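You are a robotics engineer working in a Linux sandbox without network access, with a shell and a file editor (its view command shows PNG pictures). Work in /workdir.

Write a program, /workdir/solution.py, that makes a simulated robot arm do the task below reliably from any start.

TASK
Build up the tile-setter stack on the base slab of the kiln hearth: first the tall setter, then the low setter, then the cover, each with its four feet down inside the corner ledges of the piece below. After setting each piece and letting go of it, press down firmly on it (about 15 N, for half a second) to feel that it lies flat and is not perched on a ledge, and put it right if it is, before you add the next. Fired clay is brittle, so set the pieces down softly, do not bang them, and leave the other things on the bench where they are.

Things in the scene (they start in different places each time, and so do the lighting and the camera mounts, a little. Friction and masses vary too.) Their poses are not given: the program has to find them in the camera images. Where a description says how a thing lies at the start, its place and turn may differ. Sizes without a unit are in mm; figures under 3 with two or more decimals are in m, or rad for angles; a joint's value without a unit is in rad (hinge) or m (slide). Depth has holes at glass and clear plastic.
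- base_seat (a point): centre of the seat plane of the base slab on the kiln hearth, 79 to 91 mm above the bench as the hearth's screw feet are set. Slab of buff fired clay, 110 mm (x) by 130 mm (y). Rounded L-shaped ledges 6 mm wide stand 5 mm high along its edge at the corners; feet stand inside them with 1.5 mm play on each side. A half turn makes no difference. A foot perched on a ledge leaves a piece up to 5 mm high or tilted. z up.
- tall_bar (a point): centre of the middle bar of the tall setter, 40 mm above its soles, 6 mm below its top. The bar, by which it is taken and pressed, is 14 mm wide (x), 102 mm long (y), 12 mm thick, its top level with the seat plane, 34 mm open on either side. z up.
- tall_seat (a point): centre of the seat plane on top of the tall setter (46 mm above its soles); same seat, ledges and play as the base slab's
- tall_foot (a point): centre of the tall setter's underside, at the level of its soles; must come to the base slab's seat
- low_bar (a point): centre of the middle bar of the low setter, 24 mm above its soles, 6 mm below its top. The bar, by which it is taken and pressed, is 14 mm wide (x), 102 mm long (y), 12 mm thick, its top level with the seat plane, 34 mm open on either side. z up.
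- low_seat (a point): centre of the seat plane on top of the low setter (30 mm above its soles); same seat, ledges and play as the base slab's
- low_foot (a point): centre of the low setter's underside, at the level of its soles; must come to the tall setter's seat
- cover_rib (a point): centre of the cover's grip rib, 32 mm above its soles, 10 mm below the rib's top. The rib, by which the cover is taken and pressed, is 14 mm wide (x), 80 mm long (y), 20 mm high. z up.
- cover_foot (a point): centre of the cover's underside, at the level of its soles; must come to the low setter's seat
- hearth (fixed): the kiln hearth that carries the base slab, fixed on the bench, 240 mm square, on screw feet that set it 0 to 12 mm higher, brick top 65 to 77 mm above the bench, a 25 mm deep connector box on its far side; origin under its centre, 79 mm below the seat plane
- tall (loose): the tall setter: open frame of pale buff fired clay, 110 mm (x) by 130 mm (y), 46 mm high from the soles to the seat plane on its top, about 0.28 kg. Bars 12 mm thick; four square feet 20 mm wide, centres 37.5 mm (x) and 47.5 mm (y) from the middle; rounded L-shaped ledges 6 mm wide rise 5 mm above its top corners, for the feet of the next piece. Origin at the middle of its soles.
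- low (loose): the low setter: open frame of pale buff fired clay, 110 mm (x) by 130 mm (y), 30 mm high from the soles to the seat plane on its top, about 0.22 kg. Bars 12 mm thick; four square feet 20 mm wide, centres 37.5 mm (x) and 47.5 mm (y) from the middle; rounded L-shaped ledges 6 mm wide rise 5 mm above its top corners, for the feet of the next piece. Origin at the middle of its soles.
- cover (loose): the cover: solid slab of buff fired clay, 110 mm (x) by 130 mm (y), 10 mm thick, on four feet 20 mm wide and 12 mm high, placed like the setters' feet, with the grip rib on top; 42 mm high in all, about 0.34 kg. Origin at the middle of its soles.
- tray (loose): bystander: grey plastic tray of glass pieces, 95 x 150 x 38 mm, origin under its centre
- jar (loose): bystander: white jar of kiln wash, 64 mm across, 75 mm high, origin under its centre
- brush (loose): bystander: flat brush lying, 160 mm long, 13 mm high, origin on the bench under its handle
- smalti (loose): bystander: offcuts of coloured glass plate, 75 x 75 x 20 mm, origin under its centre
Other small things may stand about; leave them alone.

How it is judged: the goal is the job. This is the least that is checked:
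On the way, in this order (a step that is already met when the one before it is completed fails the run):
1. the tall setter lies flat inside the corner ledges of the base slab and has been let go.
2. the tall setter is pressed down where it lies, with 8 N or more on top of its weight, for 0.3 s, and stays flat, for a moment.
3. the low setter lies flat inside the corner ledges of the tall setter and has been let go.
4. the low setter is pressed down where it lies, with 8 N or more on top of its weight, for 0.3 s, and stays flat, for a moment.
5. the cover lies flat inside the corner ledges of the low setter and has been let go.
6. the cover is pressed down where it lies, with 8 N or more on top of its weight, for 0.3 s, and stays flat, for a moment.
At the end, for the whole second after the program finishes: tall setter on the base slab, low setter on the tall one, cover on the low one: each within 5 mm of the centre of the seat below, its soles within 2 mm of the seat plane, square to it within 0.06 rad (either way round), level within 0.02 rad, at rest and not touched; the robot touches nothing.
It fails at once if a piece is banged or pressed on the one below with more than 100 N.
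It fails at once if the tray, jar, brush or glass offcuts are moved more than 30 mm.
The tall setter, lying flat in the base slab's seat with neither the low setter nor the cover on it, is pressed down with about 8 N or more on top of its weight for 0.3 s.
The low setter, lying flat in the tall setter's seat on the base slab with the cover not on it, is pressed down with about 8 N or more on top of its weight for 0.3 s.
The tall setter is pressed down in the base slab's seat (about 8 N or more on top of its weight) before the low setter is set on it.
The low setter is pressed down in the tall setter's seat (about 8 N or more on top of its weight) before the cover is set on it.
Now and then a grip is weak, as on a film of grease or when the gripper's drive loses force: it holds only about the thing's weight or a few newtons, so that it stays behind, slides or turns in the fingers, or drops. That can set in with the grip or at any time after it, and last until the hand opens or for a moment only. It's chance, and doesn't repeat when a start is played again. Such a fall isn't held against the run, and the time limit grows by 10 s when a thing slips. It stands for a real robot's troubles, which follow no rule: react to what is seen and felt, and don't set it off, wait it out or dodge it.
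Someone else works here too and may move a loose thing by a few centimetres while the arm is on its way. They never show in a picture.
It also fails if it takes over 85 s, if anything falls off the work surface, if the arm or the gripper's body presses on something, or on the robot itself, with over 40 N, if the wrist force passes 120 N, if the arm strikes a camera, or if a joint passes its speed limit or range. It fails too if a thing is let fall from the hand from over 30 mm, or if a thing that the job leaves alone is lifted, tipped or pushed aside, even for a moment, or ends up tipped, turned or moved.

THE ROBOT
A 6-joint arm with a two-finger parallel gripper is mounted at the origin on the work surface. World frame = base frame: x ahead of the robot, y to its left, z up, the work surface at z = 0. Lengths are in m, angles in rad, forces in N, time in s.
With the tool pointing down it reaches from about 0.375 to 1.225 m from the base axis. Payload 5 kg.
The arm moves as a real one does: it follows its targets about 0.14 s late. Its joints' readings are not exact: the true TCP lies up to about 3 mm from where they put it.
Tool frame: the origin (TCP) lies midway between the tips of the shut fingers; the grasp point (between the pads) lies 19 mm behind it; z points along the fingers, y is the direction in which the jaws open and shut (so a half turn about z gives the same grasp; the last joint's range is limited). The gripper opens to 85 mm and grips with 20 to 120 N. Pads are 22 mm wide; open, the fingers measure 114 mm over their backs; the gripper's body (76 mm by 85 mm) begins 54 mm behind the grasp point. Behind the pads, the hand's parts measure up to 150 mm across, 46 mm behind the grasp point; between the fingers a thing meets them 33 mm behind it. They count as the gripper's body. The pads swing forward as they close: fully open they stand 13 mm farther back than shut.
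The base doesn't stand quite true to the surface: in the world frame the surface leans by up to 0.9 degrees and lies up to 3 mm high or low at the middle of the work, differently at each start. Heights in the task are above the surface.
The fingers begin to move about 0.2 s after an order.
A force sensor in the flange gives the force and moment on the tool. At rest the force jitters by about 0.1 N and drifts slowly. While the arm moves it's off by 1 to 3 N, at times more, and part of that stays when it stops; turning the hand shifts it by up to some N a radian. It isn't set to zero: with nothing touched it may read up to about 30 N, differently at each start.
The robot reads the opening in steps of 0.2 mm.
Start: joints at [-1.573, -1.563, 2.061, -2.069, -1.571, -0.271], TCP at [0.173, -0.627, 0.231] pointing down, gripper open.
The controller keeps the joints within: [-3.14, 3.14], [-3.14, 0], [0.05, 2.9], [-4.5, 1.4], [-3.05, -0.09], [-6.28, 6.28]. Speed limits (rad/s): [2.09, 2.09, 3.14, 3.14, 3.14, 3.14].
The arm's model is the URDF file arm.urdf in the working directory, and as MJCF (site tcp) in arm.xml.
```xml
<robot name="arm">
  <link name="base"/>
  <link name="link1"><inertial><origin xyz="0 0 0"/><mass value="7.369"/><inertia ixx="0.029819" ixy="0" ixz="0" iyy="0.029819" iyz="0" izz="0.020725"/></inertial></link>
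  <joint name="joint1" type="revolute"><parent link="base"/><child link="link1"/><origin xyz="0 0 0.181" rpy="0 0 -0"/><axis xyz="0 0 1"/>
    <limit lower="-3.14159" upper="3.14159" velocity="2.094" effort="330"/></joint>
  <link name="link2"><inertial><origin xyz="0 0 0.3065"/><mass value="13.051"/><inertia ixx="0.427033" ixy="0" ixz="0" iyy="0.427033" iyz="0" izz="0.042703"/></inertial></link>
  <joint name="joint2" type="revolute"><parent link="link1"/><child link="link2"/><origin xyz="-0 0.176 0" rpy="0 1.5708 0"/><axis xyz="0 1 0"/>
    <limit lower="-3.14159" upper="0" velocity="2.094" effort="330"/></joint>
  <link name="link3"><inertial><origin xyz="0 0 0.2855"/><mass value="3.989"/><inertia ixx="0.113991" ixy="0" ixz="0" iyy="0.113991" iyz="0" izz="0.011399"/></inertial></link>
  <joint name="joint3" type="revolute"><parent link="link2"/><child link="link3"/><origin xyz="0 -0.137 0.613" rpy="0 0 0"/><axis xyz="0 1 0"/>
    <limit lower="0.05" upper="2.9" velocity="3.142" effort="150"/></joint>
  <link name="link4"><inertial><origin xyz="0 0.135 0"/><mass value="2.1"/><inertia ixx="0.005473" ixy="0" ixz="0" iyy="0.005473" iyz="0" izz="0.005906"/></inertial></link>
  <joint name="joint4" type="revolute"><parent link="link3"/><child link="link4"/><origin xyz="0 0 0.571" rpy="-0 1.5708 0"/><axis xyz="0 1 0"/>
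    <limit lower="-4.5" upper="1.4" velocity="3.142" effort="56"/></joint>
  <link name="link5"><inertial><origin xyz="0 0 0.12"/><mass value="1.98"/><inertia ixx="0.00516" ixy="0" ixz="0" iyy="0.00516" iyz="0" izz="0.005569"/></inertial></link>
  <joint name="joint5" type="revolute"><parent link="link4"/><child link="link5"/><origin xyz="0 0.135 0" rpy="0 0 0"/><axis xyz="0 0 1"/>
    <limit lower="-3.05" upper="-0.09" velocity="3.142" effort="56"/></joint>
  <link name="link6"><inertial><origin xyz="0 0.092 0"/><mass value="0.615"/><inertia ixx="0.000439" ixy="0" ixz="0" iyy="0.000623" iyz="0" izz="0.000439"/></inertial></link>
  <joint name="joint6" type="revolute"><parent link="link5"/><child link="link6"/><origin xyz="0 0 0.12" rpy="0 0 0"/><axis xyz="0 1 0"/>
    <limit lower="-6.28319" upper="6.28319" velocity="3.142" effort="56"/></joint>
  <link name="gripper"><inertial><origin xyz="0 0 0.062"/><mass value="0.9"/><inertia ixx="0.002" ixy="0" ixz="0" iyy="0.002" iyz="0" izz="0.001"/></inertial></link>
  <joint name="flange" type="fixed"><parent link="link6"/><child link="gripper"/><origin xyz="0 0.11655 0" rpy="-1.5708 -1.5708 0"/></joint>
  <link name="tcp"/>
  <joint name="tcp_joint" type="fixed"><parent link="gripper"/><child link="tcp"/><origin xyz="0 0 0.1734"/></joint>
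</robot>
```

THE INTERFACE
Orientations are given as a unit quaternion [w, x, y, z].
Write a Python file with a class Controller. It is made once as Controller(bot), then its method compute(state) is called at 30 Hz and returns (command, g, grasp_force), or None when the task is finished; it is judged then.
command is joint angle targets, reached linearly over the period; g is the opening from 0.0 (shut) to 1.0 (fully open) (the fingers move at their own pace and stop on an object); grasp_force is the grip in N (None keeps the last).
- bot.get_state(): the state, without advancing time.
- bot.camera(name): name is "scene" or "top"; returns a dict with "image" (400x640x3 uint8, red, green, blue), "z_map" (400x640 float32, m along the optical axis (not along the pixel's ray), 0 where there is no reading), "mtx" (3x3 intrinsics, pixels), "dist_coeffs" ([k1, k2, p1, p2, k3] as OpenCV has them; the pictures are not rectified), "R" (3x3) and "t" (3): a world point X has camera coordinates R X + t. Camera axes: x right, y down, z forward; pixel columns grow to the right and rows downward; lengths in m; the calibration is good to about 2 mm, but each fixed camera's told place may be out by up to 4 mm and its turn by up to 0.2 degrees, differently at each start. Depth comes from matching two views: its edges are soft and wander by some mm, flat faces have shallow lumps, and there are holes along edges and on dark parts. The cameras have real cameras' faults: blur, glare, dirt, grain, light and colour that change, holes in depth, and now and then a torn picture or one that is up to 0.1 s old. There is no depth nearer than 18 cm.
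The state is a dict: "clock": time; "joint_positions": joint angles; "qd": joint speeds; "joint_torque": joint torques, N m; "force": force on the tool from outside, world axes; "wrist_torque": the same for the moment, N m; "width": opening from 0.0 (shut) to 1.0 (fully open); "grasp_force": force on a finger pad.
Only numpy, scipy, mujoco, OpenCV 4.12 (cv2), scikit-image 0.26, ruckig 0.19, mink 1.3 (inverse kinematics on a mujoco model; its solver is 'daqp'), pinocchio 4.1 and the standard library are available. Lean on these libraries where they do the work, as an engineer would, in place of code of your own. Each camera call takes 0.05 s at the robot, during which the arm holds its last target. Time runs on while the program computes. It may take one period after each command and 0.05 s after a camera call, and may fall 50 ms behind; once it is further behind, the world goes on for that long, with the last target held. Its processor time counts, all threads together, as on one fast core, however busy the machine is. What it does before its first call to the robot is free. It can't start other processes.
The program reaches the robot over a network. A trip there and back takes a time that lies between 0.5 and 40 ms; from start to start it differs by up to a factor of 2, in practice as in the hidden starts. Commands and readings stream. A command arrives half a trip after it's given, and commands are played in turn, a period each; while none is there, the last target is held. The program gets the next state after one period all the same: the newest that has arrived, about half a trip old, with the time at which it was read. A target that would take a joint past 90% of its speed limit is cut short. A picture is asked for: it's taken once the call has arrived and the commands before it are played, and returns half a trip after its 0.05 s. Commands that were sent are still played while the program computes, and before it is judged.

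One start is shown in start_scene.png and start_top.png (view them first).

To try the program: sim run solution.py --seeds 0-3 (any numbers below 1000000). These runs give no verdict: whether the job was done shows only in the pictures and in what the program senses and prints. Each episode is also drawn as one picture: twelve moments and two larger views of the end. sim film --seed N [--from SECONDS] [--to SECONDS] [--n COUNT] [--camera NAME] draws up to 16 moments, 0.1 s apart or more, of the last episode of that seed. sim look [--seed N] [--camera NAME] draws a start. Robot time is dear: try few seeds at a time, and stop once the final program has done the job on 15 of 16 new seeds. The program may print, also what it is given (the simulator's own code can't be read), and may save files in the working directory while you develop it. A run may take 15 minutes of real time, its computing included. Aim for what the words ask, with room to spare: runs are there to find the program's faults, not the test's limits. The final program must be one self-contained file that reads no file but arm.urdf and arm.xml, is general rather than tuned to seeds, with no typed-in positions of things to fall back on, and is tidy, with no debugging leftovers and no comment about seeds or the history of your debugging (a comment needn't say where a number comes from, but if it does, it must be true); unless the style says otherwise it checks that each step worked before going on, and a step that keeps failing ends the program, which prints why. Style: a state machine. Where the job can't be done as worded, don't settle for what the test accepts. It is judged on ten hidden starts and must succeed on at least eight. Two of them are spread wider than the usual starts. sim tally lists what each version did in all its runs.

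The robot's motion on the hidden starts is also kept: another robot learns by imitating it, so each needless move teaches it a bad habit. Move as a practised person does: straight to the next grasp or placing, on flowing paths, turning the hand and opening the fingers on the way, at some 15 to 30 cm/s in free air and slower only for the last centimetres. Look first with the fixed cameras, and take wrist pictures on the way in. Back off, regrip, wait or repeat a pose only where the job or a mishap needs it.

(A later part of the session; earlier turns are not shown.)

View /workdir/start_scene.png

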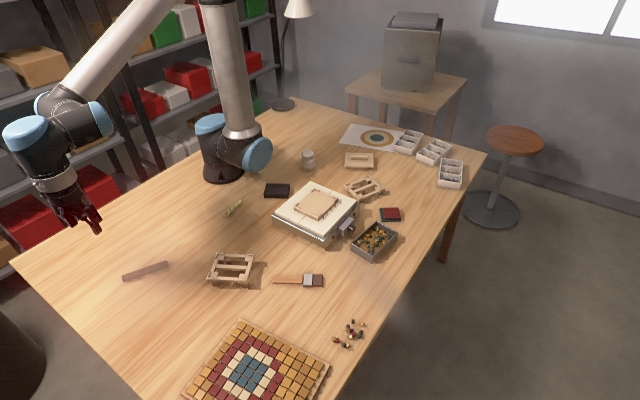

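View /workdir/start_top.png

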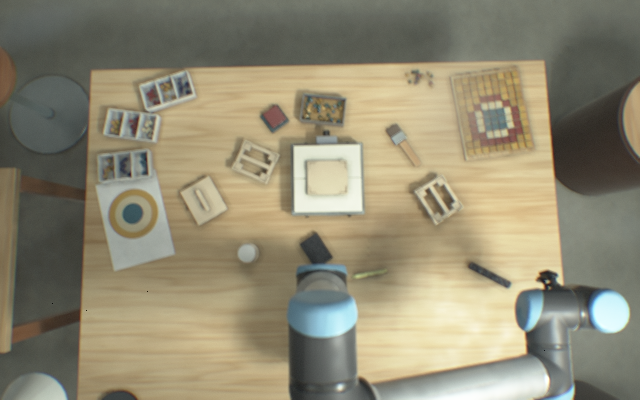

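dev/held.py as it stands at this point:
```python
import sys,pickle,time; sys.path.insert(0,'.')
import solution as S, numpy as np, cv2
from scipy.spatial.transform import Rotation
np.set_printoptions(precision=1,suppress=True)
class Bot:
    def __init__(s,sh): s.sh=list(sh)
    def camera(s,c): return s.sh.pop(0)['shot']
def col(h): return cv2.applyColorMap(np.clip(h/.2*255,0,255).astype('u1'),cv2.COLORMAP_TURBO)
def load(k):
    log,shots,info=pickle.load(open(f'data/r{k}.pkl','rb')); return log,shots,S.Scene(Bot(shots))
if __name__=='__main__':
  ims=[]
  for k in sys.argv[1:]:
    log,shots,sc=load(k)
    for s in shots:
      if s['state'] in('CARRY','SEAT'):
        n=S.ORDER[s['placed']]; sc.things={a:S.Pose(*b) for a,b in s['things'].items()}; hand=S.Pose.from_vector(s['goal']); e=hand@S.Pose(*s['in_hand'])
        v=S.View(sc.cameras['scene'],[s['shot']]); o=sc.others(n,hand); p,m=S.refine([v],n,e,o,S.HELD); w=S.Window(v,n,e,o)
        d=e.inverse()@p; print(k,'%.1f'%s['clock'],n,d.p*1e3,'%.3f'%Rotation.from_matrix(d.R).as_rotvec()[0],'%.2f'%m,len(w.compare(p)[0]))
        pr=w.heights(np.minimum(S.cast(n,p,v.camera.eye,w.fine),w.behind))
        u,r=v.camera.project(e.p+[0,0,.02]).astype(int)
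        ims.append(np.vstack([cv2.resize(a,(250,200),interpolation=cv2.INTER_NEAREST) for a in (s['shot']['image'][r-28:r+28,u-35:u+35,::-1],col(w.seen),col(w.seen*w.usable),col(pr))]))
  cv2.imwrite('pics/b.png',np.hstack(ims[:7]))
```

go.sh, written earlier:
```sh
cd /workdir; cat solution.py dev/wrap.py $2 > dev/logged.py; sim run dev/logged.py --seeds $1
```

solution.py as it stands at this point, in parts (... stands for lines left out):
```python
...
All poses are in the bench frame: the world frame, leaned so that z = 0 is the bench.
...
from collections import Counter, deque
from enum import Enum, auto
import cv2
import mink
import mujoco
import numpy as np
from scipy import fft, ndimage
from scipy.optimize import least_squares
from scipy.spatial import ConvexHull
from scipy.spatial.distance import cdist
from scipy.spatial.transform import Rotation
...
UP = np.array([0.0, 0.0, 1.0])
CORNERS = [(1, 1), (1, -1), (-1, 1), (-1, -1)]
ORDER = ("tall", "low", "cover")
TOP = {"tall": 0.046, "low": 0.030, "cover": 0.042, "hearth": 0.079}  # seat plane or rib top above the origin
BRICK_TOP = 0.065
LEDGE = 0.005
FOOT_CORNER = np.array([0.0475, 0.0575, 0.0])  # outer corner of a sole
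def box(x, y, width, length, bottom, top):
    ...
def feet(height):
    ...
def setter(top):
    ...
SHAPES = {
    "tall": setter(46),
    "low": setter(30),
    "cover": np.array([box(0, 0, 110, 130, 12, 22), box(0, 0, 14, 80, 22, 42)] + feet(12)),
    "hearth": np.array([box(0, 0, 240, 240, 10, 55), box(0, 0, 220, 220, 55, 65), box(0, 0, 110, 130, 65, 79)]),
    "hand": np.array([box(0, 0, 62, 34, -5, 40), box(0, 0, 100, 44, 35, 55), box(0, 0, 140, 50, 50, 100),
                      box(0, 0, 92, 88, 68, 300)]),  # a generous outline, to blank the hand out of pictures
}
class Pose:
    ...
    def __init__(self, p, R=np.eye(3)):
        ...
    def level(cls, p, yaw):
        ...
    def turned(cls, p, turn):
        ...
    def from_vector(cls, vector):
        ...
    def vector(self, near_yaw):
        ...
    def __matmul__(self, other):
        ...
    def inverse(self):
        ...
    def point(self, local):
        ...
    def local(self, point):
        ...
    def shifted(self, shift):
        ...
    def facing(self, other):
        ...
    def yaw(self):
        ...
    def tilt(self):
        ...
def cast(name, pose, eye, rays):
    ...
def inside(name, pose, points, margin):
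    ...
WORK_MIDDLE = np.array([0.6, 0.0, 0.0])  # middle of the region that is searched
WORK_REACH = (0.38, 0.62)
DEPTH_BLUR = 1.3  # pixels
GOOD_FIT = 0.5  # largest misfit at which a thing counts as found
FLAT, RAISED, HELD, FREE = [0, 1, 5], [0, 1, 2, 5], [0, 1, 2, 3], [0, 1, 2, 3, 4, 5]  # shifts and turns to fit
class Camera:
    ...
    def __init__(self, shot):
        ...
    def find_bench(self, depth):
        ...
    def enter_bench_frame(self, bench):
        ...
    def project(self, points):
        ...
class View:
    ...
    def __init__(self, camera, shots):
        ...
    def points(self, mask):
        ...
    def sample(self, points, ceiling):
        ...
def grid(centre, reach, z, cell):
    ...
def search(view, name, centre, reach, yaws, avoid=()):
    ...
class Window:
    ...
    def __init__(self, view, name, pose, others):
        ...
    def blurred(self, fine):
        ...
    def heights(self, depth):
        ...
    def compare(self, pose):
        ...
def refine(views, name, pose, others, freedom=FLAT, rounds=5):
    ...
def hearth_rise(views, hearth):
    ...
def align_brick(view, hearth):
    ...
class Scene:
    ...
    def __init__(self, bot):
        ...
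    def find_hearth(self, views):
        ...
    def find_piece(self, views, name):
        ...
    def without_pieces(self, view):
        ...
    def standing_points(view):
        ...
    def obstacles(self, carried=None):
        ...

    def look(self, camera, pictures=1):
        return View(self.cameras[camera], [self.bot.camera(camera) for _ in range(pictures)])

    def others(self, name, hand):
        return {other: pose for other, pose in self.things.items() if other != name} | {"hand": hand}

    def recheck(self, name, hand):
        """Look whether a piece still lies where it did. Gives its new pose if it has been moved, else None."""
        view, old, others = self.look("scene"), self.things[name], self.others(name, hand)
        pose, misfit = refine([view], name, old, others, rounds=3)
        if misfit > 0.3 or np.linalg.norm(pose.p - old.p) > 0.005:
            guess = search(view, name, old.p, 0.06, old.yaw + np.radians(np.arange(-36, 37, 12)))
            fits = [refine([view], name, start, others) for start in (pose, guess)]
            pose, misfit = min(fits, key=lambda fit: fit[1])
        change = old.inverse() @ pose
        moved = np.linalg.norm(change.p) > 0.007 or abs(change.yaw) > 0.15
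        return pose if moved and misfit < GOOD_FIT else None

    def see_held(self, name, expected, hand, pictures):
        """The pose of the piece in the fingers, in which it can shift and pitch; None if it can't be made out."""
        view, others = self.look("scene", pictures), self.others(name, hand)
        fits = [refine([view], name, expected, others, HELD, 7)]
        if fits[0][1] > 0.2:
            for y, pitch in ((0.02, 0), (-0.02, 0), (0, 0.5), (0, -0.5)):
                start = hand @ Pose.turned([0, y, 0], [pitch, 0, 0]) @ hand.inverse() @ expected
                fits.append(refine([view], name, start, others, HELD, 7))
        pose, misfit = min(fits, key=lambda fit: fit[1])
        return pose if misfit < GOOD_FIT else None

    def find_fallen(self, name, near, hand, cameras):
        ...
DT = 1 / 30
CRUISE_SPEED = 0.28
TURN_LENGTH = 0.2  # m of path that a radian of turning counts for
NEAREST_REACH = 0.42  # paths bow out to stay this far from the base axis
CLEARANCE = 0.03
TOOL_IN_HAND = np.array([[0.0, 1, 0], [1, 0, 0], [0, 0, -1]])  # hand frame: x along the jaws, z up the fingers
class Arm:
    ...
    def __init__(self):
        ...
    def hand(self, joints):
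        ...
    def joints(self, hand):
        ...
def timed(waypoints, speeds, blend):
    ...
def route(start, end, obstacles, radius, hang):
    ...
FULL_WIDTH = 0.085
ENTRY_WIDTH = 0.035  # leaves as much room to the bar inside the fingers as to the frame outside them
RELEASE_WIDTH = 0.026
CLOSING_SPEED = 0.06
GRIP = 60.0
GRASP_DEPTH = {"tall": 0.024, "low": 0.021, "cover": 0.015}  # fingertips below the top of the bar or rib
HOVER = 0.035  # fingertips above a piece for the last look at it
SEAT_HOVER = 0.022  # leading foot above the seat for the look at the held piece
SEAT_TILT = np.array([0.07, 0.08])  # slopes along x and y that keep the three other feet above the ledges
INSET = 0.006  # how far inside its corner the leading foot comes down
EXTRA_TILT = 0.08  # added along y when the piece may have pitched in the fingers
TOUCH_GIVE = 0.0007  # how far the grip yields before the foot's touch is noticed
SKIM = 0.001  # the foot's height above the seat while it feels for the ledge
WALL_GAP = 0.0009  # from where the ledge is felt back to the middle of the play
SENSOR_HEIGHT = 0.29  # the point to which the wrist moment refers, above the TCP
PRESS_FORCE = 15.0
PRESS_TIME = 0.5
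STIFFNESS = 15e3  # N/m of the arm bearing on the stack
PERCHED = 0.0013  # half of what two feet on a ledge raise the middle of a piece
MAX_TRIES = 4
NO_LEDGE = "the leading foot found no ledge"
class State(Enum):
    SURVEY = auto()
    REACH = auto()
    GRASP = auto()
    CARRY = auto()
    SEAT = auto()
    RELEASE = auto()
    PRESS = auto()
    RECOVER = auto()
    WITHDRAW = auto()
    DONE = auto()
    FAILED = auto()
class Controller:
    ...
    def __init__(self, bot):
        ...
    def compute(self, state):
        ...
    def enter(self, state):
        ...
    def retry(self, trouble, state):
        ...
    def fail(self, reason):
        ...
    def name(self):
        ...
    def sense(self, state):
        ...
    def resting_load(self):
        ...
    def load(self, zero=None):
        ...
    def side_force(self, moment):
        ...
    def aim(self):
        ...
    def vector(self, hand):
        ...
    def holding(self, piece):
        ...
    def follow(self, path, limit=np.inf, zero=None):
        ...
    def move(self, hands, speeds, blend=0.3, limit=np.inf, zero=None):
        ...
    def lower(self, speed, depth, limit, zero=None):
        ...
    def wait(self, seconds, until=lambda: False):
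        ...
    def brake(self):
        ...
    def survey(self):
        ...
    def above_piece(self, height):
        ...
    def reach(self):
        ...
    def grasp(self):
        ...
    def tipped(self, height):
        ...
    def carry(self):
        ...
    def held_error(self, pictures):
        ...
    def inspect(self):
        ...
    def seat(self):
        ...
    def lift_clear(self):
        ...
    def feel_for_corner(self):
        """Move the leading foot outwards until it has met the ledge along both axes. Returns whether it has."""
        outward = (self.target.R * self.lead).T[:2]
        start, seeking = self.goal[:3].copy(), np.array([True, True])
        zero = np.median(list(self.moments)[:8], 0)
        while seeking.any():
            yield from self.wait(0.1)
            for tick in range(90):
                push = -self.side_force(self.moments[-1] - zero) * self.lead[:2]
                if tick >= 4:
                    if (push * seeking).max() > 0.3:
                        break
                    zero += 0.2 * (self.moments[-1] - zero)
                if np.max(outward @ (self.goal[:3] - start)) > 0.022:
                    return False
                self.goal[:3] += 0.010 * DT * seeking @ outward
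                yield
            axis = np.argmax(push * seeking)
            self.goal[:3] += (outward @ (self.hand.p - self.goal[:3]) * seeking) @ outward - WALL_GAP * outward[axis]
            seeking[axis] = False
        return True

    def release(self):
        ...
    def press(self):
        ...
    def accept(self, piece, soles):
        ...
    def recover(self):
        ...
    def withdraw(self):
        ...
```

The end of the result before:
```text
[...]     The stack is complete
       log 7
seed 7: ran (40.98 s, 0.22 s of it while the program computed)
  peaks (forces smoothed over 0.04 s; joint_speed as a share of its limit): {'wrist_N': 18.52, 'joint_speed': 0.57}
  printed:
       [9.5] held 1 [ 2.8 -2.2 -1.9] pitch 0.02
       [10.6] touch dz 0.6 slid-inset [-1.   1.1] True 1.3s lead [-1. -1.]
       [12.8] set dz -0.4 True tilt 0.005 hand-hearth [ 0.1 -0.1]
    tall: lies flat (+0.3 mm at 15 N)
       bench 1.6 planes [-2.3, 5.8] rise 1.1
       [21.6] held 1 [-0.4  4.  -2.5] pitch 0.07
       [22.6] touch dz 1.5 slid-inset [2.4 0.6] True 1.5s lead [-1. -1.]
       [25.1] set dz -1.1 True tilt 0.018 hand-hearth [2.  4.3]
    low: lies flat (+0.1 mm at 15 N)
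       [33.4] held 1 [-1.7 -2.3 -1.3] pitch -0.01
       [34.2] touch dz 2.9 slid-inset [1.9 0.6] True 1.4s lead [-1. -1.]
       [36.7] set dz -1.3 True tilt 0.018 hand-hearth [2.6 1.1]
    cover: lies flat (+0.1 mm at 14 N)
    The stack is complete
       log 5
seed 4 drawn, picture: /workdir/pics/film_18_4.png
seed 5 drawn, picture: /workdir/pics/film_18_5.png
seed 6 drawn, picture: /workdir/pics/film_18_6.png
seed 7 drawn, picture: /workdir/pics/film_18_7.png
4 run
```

```bash
cd /workdir; python dev/plot.py data/r4.pkl 19 29; python - <<'E'
import sys; sys.path.insert(0,'dev')
from held import *
for k in (0,1,2,3,4,5,6,7):
    log,shots,sc=load(k)
    qd=np.array([l['qd'] for l in log]); i=np.abs(qd).max(1).argmax(); print(k,'qd',log[i]['clock'],log[i]['tag'],qd[i])
    v0=S.View(sc.cameras['scene'],[shots[1]['shot'],shots[3]['shot']]); base={n:S.refine([v0],n,sc.things[n],{'hearth':sc.things['hearth']})[0] for n in S.ORDER}
    for s in shots:
      if s['state']=='REACH':
        n=S.ORDER[s['placed']]; sc.things={a:S.Pose(*b) for a,b in s['things'].items()}; hand=S.Pose.from_vector(s['goal']); e=sc.things[n]
        v=S.View(sc.cameras['scene'],[s['shot']]); o=sc.others(n,hand); p,m=S.refine([v],n,e,o); w=S.Window(v,n,e,o)
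        print('  ',n,e.p[:2]*1e3,'vs fused',(p.p-e.p)[:2]*1e3,'vs own',(p.p-base[n].p)[:2]*1e3,'%.2f m %.2f'%(p.yaw-e.yaw,m),len(w.compare(p)[0]))
E
```

View /workdir/pics/a.png

```text
0 qd 27.675 REACH [ 0.6  0.3 -0.  -0.3 -0.   1. ]
   tall [619.5 257.4] vs fused [-15.   23.1] vs own [-13.9  24. ] 0.04 m 0.33 573
   low [393.6 323.7] vs fused [0. 4.] vs own [0.9 2.4] 0.02 m 0.24 552
   cover [ 486.  -397.7] vs fused [ 0.8 -1.9] vs own [-0.7  0.6] 0.04 m 0.18 1269
1 qd 6.625 CARRY [ 0.5 -0.1  0.   0.1 -0.1  1.8]
   tall [ 535.  -319.5] vs fused [-2.2 -0.4] vs own [ 0.2 -0.8] 0.03 m 0.18 1138
   low [572.1 353. ] vs fused [-1.4  1.2] vs own [-1.9  2. ] -0.01 m 0.41 608
2 qd 9.3083 CARRY [-0.5 -0.1  0.   0.1 -0.1 -1.3]
   tall [528.5 362.9] vs fused [19.2 -8. ] vs own [17.4 -8.2] 0.01 m 0.20 704
   low [654.6 198.4] vs fused [-1.6  2.2] vs own [ 0.5 -0.1] -0.01 m 0.27 706
   cover [ 361.8 -285.7] vs fused [ 0.1 -0.5] vs own [ 0.1 -0.3] 0.05 m 0.17 1048
3 qd 29.325 REACH [ 0.5  0.2 -0.2 -0.   0.   1.1]
   tall [409.5 363.7] vs fused [-4.7  5.1] vs own [-0.6  2.9] 0.01 m 0.21 598
   low [ 572.5 -392.6] vs fused [0.5 1. ] vs own [ 0.3 -0.3] 0.02 m 0.23 1100
   cover [680.4 208.6] vs fused [-1.7 -0.1] vs own [0.9 0.5] 0.00 m 0.16 844
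4 qd 28.9 REACH [ 0.5  0.2 -0.2 -0.   0.   1.7]
   tall [471.5 331.7] vs fused [1.2 3.3] vs own [0.5 1. ] 0.01 m 0.17 639
   low [ 371.2 -392.1] vs fused [ 1.6 -1.7] vs own [0.6 0.2] 0.02 m 0.26 1020
   cover [643.3 273.6] vs fused [0.4 5.3] vs own [-1.6  4.5] 0.06 m 0.16 765
5 qd 16.6167 REACH [ 0.4  0.1 -0.1 -0.  -0.   1.8]
   tall [554.8 404.5] vs fused [-0.2  1.8] vs own [-2.2  2.8] -0.04 m 0.21 587
   low [542.1 196.4] vs fused [-1.7  1.5] vs own [-0.2  3.8] 0.02 m 0.24 576
   cover [ 409.1 -330.7] vs fused [-3.7  0.9] vs own [-3.2  0.9] -0.00 m 0.20 1152
6 qd 6.4 CARRY [ 0.5  0.  -0.1  0.1 -0.1  1.9]
   tall [ 511.1 -285.3] vs fused [ 0.3 -0.2] vs own [-0.1 -0.3] -0.01 m 0.24 1037
   low [672. 204.] vs fused [-0.8  0.7] vs own [0.3 1.8] 0.01 m 0.22 742
   cover [436.8 294.6] vs fused [-2.4 -2.7] vs own [-3.3  1.5] 0.01 m 0.24 680
7 qd 21.125 CARRY [-0.4 -0.2  0.1  0.1 -0.1  1. ]
   tall [399.5 397.1] vs fused [-2.2  7.4] vs own [-2.2  3.9] -0.06 m 0.19 506
   low [620.  153.3] vs fused [-0.1 -2.3] vs own [-1.7 -0.8] 0.04 m 0.40 755
   cover [ 384.4 -403.2] vs fused [-1.7  0. ] vs own [-3.  -0.1] -0.01 m 0.13 1169
```

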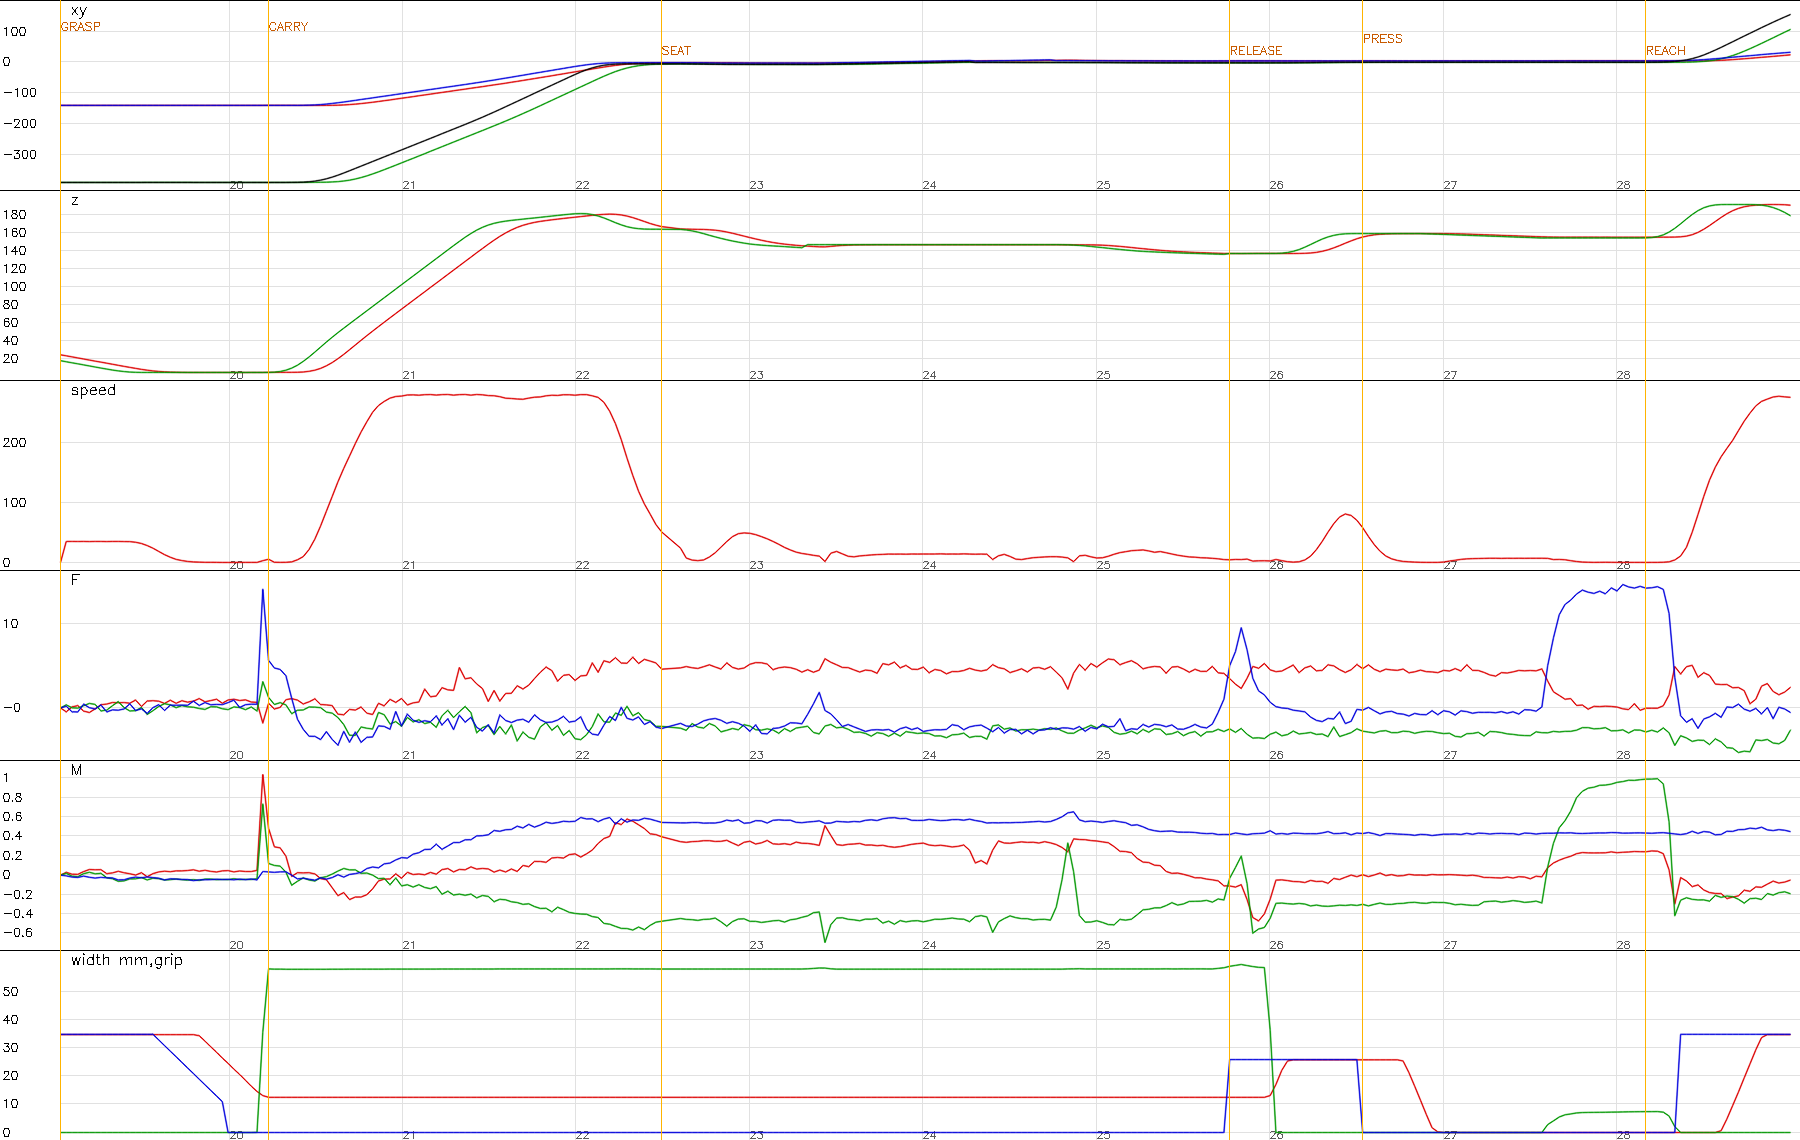

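```bash
cd /workdir; cat > dev/push.py <<'E'
import pickle,numpy as np,sys
from scipy.spatial.transform import Rotation
np.set_printoptions(precision=2,suppress=True,linewidth=200)
for k in sys.argv[1:]:
    log,shots,info=pickle.load(open(f'data/r{k}.pkl','rb')); R=Rotation.from_euler('z',info['hearth'][1]).as_matrix()
    g=np.array([l['goal'][:3] for l in log])@R; M=np.array([l['wrist_torque'] for l in log])@R; f=np.c_[M[:,1],-M[:,0]]/.31; F=np.array([l['force'] for l in log])@R
    d=np.diff(g,axis=0,prepend=g[:1]); sl=np.array([l['tag']=='SEAT' for l in log])&(abs(d[:,2])<1e-7)&(d[:,:2].max(1)>2e-4)&(d[:,:2].min(1)>-1e-5)
    i=0; noise=[]; hits=[]; fz=[]
    while i<len(sl):
        if sl[i]:
            j=i
            while sl[j]: j+=1
            if j-i>5:
                z=f[i+4].copy()
                for t in range(i+5,j):
                    if t<j-2: noise.append(f[t]-z); fz.append(F[t,2]-np.median(F[i+4:j,2]))
                    z+=.2*(f[t]-z)
                ax=(f[j]-z).argmax(); hits.append((f[j-1:j+3,ax]-z[ax]))
            i=j
        i+=1
    print(k,'noise sd %.3f max %.2f Fz sd %.2f'%(np.std(noise),np.abs(noise).max(),np.std(fz)),*hits)
E
python dev/push.py 0 1 2 3 4 5 6 7
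```

```text
0 noise sd 0.022 max 0.10 Fz sd 0.30 [-0.    0.68  1.3   2.16] [0.05 1.49 1.78 2.78] [0.01 0.64 2.39 4.  ] [0.01 0.79 2.71 4.44] [-0.    0.68  0.58  0.68] [-0.05  0.58  0.49  0.52] [-0.    0.73  0.51  0.62] [-0.    0.7   0.5   0.53]
1 noise sd 0.019 max 0.06 Fz sd 0.29 [0.01 1.44 3.14 4.21] [-0.04  0.85  2.48  3.66] [-0.01  0.01 -0.   -0.07] [-0.01 -0.    0.   -0.05] [ 0.02  0.   -0.01 -0.04] [ 0.01  0.01 -0.01 -0.04]
2 noise sd 0.022 max 0.09 Fz sd 0.29 [0.02 1.99 3.59 4.95] [-0.02  0.95  2.96  4.71] [0.19 1.93 2.92 2.82] [-0.04  0.46  0.47  2.94] [-0.01  0.34  0.41  0.44] [-0.    0.69  0.68  2.16]
3 noise sd 0.037 max 0.14 Fz sd 0.40 [-0.05  0.94  2.69  4.14] [0.13 2.54 4.41 6.21] [-0.01  0.54  0.39  1.19] [-0.03  0.55  0.78  2.48] [0.02 0.51 0.54 0.51] [-0.11  0.36  0.32  0.31]
4 noise sd 0.048 max 0.17 Fz sd 0.31 [0.   0.73 2.6  4.29] [-0.04  1.41  3.08  4.45] [0.12 0.55 0.47 0.58] [-0.04  0.4   1.31  2.53] [-0.03  0.55  0.36  0.22] [-0.01  0.52  1.44  2.54]
5 noise sd 0.030 max 0.09 Fz sd 0.30 [-0.03  0.63  2.29  3.62] [-0.07  0.85  2.91  4.69] [-0.01  0.64  0.5   0.43] [-0.    0.5   0.52  2.23] [0.02 0.6  0.72 0.58] [-0.06  0.52  0.49  0.38]
6 noise sd 0.035 max 0.13 Fz sd 0.24 [0.   1.7  3.4  4.93] [-0.01  1.83  3.76  5.61] [0.01 0.89 0.68 0.68] [-0.02  0.57  0.62  2.57] [-0.01  0.56  0.59  0.7 ] [-0.05  0.4   0.42  2.  ]
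7 noise sd 0.033 max 0.11 Fz sd 0.31 [-0.02  0.62  2.5   4.02] [-0.02  0.79  2.52  4.14] [-0.03  0.75  0.64  0.63] [-0.03  0.64  0.92  2.43] [-0.01  0.68  0.56  0.53] [0.16 0.37 0.34 0.37]
```

```bash
cd /workdir; cat > dev/ed.py <<'E'
s=open('/workdir/solution.py').read()
def between(a,b,new):
    global s
    i=s.index(a); j=s.index(b,i); s=s[:i]+new+s[j:]
def rep(a,b):
    global s
    assert a in s,a
    s=s.replace(a,b)
def save(): open('/workdir/solution.py','w').write(s)
E
python - <<'E'
import sys; sys.path.insert(0,'dev')
from ed import *
between("    def recheck","    def see_held",'''    def recheck(self, name, hand):
        """Look whether a piece still lies where it did. Gives its new pose if it has been moved, else None."""
        view, old, others = self.look("scene"), self.things[name], self.others(name, hand)
        old_misfit = refine([view], name, old, others, rounds=1)[1]
        if old_misfit < 0.3:
            return None
        guess = search(view, name, old.p, 0.06, old.yaw + np.radians(np.arange(-36, 37, 12)))
        pose, misfit = min((refine([view], name, start, others) for start in (old, guess)), key=lambda fit: fit[1])
        change = old.inverse() @ pose
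        moved = np.linalg.norm(change.p) > 0.010 or abs(change.yaw) > 0.15
        return pose if moved and misfit < min(0.65, 0.85 * old_misfit) else None

''')
rep("(push * seeking).max() > 0.3:","(push * seeking).max() > WALL_FORCE:")
rep("WALL_GAP =","WALL_FORCE = 0.28  # less than it takes to slide the piece below\nWALL_GAP =")
save()
E
cat > dev/rc.py <<'E'
import sys; sys.path.insert(0,'dev')
from held import *
rng=np.random.default_rng(0)
for k in sys.argv[1:]:
    log,shots,sc=load(k)
    for s in shots:
      if s['state']=='REACH':
        n=S.ORDER[s['placed']]; sc.things={a:S.Pose(*b) for a,b in s['things'].items()}; hand=S.Pose.from_vector(s['goal']); e=sc.things[n]
        v=S.View(sc.cameras['scene'],[s['shot']]); sc.look=lambda *a:v
        r=sc.recheck(n,hand); t=r or e; out=[]; ms=[]
        for i in range(10):
            a=rng.uniform(0,6.3); d=rng.uniform(.014,.05)
            sc.things[n]=S.Pose.level(t.p+[d*np.cos(a),d*np.sin(a),0],t.yaw+rng.uniform(-.4,.4)*(i%2)); r2=sc.recheck(n,hand)
            ms.append(S.refine([v],n,sc.things[n],sc.others(n,hand),rounds=1)[1])
            out.append('miss%d'%(d*1e3) if r2 is None else '%.0f'%(np.linalg.norm(r2.p-t.p)*1e3))
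        print(k,n,'moved' if r else 'still','m0 %.2f'%S.refine([v],n,e,sc.others(n,hand),rounds=1)[1],'min m %.2f'%min(ms),*out)
E
OMP_NUM_THREADS=1 OPENBLAS_NUM_THREADS=1 python dev/rc.py 0 1 2 3 4 5 6 7
```

```text
0 tall moved m0 0.90 min m 0.54 0 0 0 0 0 0 0 0 0 0
0 low still m0 0.27 min m 0.44 4 4 4 4 4 4 4 4 4 4
0 cover still m0 0.19 min m 0.42 2 2 2 2 2 2 2 2 2 2
1 tall still m0 0.21 min m 0.93 2 2 2 2 2 2 2 2 2 3
1 low still m0 0.41 min m 0.75 2 2 2 2 1 2 2 2 2 1
2 tall moved m0 0.59 min m 0.53 0 0 0 0 0 0 0 0 0 0
2 low still m0 0.29 min m 0.75 3 3 3 3 3 3 3 3 3 3
2 cover still m0 0.18 min m 0.39 1 1 1 1 1 1 1 1 1 1
3 tall still m0 0.27 min m 0.46 7 7 7 7 7 7 7 7 7 7
3 low still m0 0.24 min m 0.96 1 1 1 1 1 1 1 1 1 1
3 cover still m0 0.16 min m 0.38 2 2 2 2 2 2 2 2 2 2
4 tall still m0 0.20 min m 0.51 3 3 4 3 3 3 3 3 3 3
4 low still m0 0.28 min m 0.86 2 2 2 2 2 2 2 2 3 2
4 cover still m0 0.20 min m 0.30 5 5 5 5 miss14 6 6 5 5 5
5 tall still m0 0.22 min m 0.94 2 2 2 2 2 2 2 2 2 2
5 low still m0 0.25 min m 0.36 2 2 2 2 2 3 2 2 2 3
5 cover still m0 0.23 min m 0.47 4 4 4 4 4 4 4 4 4 4
6 tall still m0 0.25 min m 0.90 0 0 0 0 0 0 1 0 1 1
6 low still m0 0.23 min m 0.63 1 1 1 1 1 1 1 1 1 1
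6 cover still m0 0.26 min m 0.43 4 4 4 4 4 4 4 4 4 4
7 tall still m0 0.27 min m 0.48 8 8 8 8 8 8 8 8 8 8
7 low still m0 0.41 min m 0.73 3 3 3 3 3 3 3 3 3 3
7 cover still m0 0.14 min m 0.27 2 miss18 2 2 2 2 2 2 2 2
```

```bash
cd /workdir; python - <<'E'
import sys; sys.path.insert(0,'dev')
from ed import *
rep("""        if old_misfit < 0.3:
            return None
""","")
save()
E
cat > dev/f_perch.py <<'E'

_D=Controller
class Controller(_D):
    done=set()
    def feel_for_corner(s):
        r=yield from super().feel_for_corner()
        if s.name not in s.done:
            s.done.add(s.name); off={'tall':[-5,0,0],'low':[0,-5,0],'cover':[-5,-5,0]}[s.name]
            print('   INJECT offset',off); s.goal[:3]+=s.target.R@(np.array(off)*s.lead)/1e3
        return r
E
sh dev/go.sh 8 dev/f_perch.py
```

```text
seed 8: ran (62.72 s, 0.52 s of it while the program computed)
  peaks (forces smoothed over 0.04 s; joint_speed as a share of its limit): {'wrist_N': 18.73, 'joint_speed': 0.54}; upsets: ['tall was moved 16 mm at 4.7 s']
  printed:
    tall: it has been moved
       [10.1] held 1 [  0.1 -11.3  -0.6] pitch -0.03
       [11.3] touch dz -0.5 slid-inset [-2.4  8.4] True 2.0s lead [-1. -1.]
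       INJECT offset [-5, 0, 0]
       [13.8] set dz 4.2 False tilt 0.047 hand-hearth [-6.5 -0.9]
       [18.4] tall: it was not felt to lie flat
       [20.7] held 1 [-0.2 -1.  -0.7] pitch -0.07
       [22.0] touch dz -1.7 slid-inset [-2.4  8.7] True 2.1s lead [-1. -1.]
       [24.8] set dz 0.6 True tilt 0.006 hand-hearth [-2.5  8.3]
    tall: lies flat (+0.3 mm at 15 N)
       bench -0.7 planes [2.2, -1.7] rise 3.2
       [33.6] held 1 [  2.3 -13.7   2.5] pitch -0.01
       [34.9] touch dz -0.6 slid-inset [0.3 5. ] True 1.7s lead [-1. -1.]
       INJECT offset [0, -5, 0]
       [37.2] set dz 3.5 False tilt 0.040 hand-hearth [-0.9 -3.1]
       [40.4] low: it was not felt to lie flat
       [42.5] held 1 [-0.5  0.7 -3.1] pitch 0.05
       [43.6] touch dz 0.7 slid-inset [1.3 5.7] True 1.8s lead [-1. -1.]
       [46.1] set dz 0.6 True tilt 0.006 hand-hearth [-0.4 14.9]
    low: lies flat (+0.1 mm at 15 N)
       [54.9] held 1 [ 1.3 -9.8  0.7] pitch 0.03
       [56.0] touch dz 0.8 slid-inset [0.9 1.9] True 1.4s lead [-1. -1.]
       INJECT offset [-5, -5, 0]
       [57.8] set dz 5.3 False tilt 0.063 hand-hearth [-2.7  4.2]
    cover: lies flat (+0.0 mm at 14 N)
    The stack is complete
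       log 8
seed 8 drawn, picture: /workdir/pics/film_19_8.png
1 run
```

```bash
cd /workdir; python dev/held.py 8; python - <<'E'
import sys; sys.path.insert(0,'dev')
from held import *
ab=S.align_brick
def spy(v,h):
    r=ab(v,h); print('   depth',h.p*1e3,'rgb-depth',(r.p-h.p)[:2]*1e3,'%.2f'%np.degrees(r.yaw),end=''); return r
S.align_brick=spy
for k in range(9):
    log,shots,sc=load(k); print()
print({n:(p.p*1e3,np.degrees(p.yaw)) for n,p in sc.things.items()})
E
```

View /workdir/pics/b.png

```text
8 10.2 tall [  0.1 -11.3  -0.6] -0.035 0.14 464
8 20.8 tall [-0.1 -1.  -0.7] -0.072 0.16 496
8 33.7 low [-0.3 -4.9  1.9] -0.010 0.08 354
8 42.6 low [-2.1  9.5 -3.2] 0.048 0.12 412
8 55.0 cover [ 0.9  4.6 -0.4] 0.030 0.06 551
   depth [515.8 -68.4   9.1] rgb-depth [-0.7 -0.5] 2.32   depth [515.9 -64.    9.1] rgb-depth [-2.3 -1.1] 2.47
   depth [536.2   0.5   1.5] rgb-depth [-2.1 -0.5] 12.89   depth [538.7  -4.3   1.5] rgb-depth [-0.7 -2.2] 12.83
   depth [528.9 -61.7   8.7] rgb-depth [2.2 1.1] -11.58   depth [524.8 -58.7   8.7] rgb-depth [-0.1  1.2] -11.72
   depth [550.4 -60.8   1.1] rgb-depth [-0.9 -1. ] -13.90   depth [543.3 -61.3   1.1] rgb-depth [-2.1  0.7] -13.95
   depth [552.6 -20.2   4.2] rgb-depth [0.3 0.9] -6.23   depth [552.1 -20.4   4.2] rgb-depth [-0.6  0.7] -6.12
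   depth [511.3 -20.5   1.1] rgb-depth [-0.9  0.3] -6.48   depth [512.  -18.1   1.1] rgb-depth [-0.7 -0. ] -6.68
   depth [559.2 -44.8  10.4] rgb-depth [ 0.1 -0.5] -12.18   depth [557.8 -42.9  10.4] rgb-depth [ 0.  -0.4] -11.91
   depth [538.8 -60.    4. ] rgb-depth [ 0.1 -0. ] -3.48   depth [542.7 -59.9   4. ] rgb-depth [-1.   0.3] -3.44
   depth [528.1  -8.    3.2] rgb-depth [0.6 0.9] 8.24   depth [538.3  -6.9   3.2] rgb-depth [-2.4 -3.7] 8.20
{'hearth': (array([532.3,  -8.8,   3.2]), np.float64(8.222527918741017)), 'tall': (array([486.4, 438.1,   0. ]), np.float64(46.12037121368456)), 'low': (array([613.6, 248.5,   0. ]), np.float64(82.64566849792806)), 'cover': (array([ 440.8, -361. ,    0. ]), np.float64(92.7422451815937))}
```

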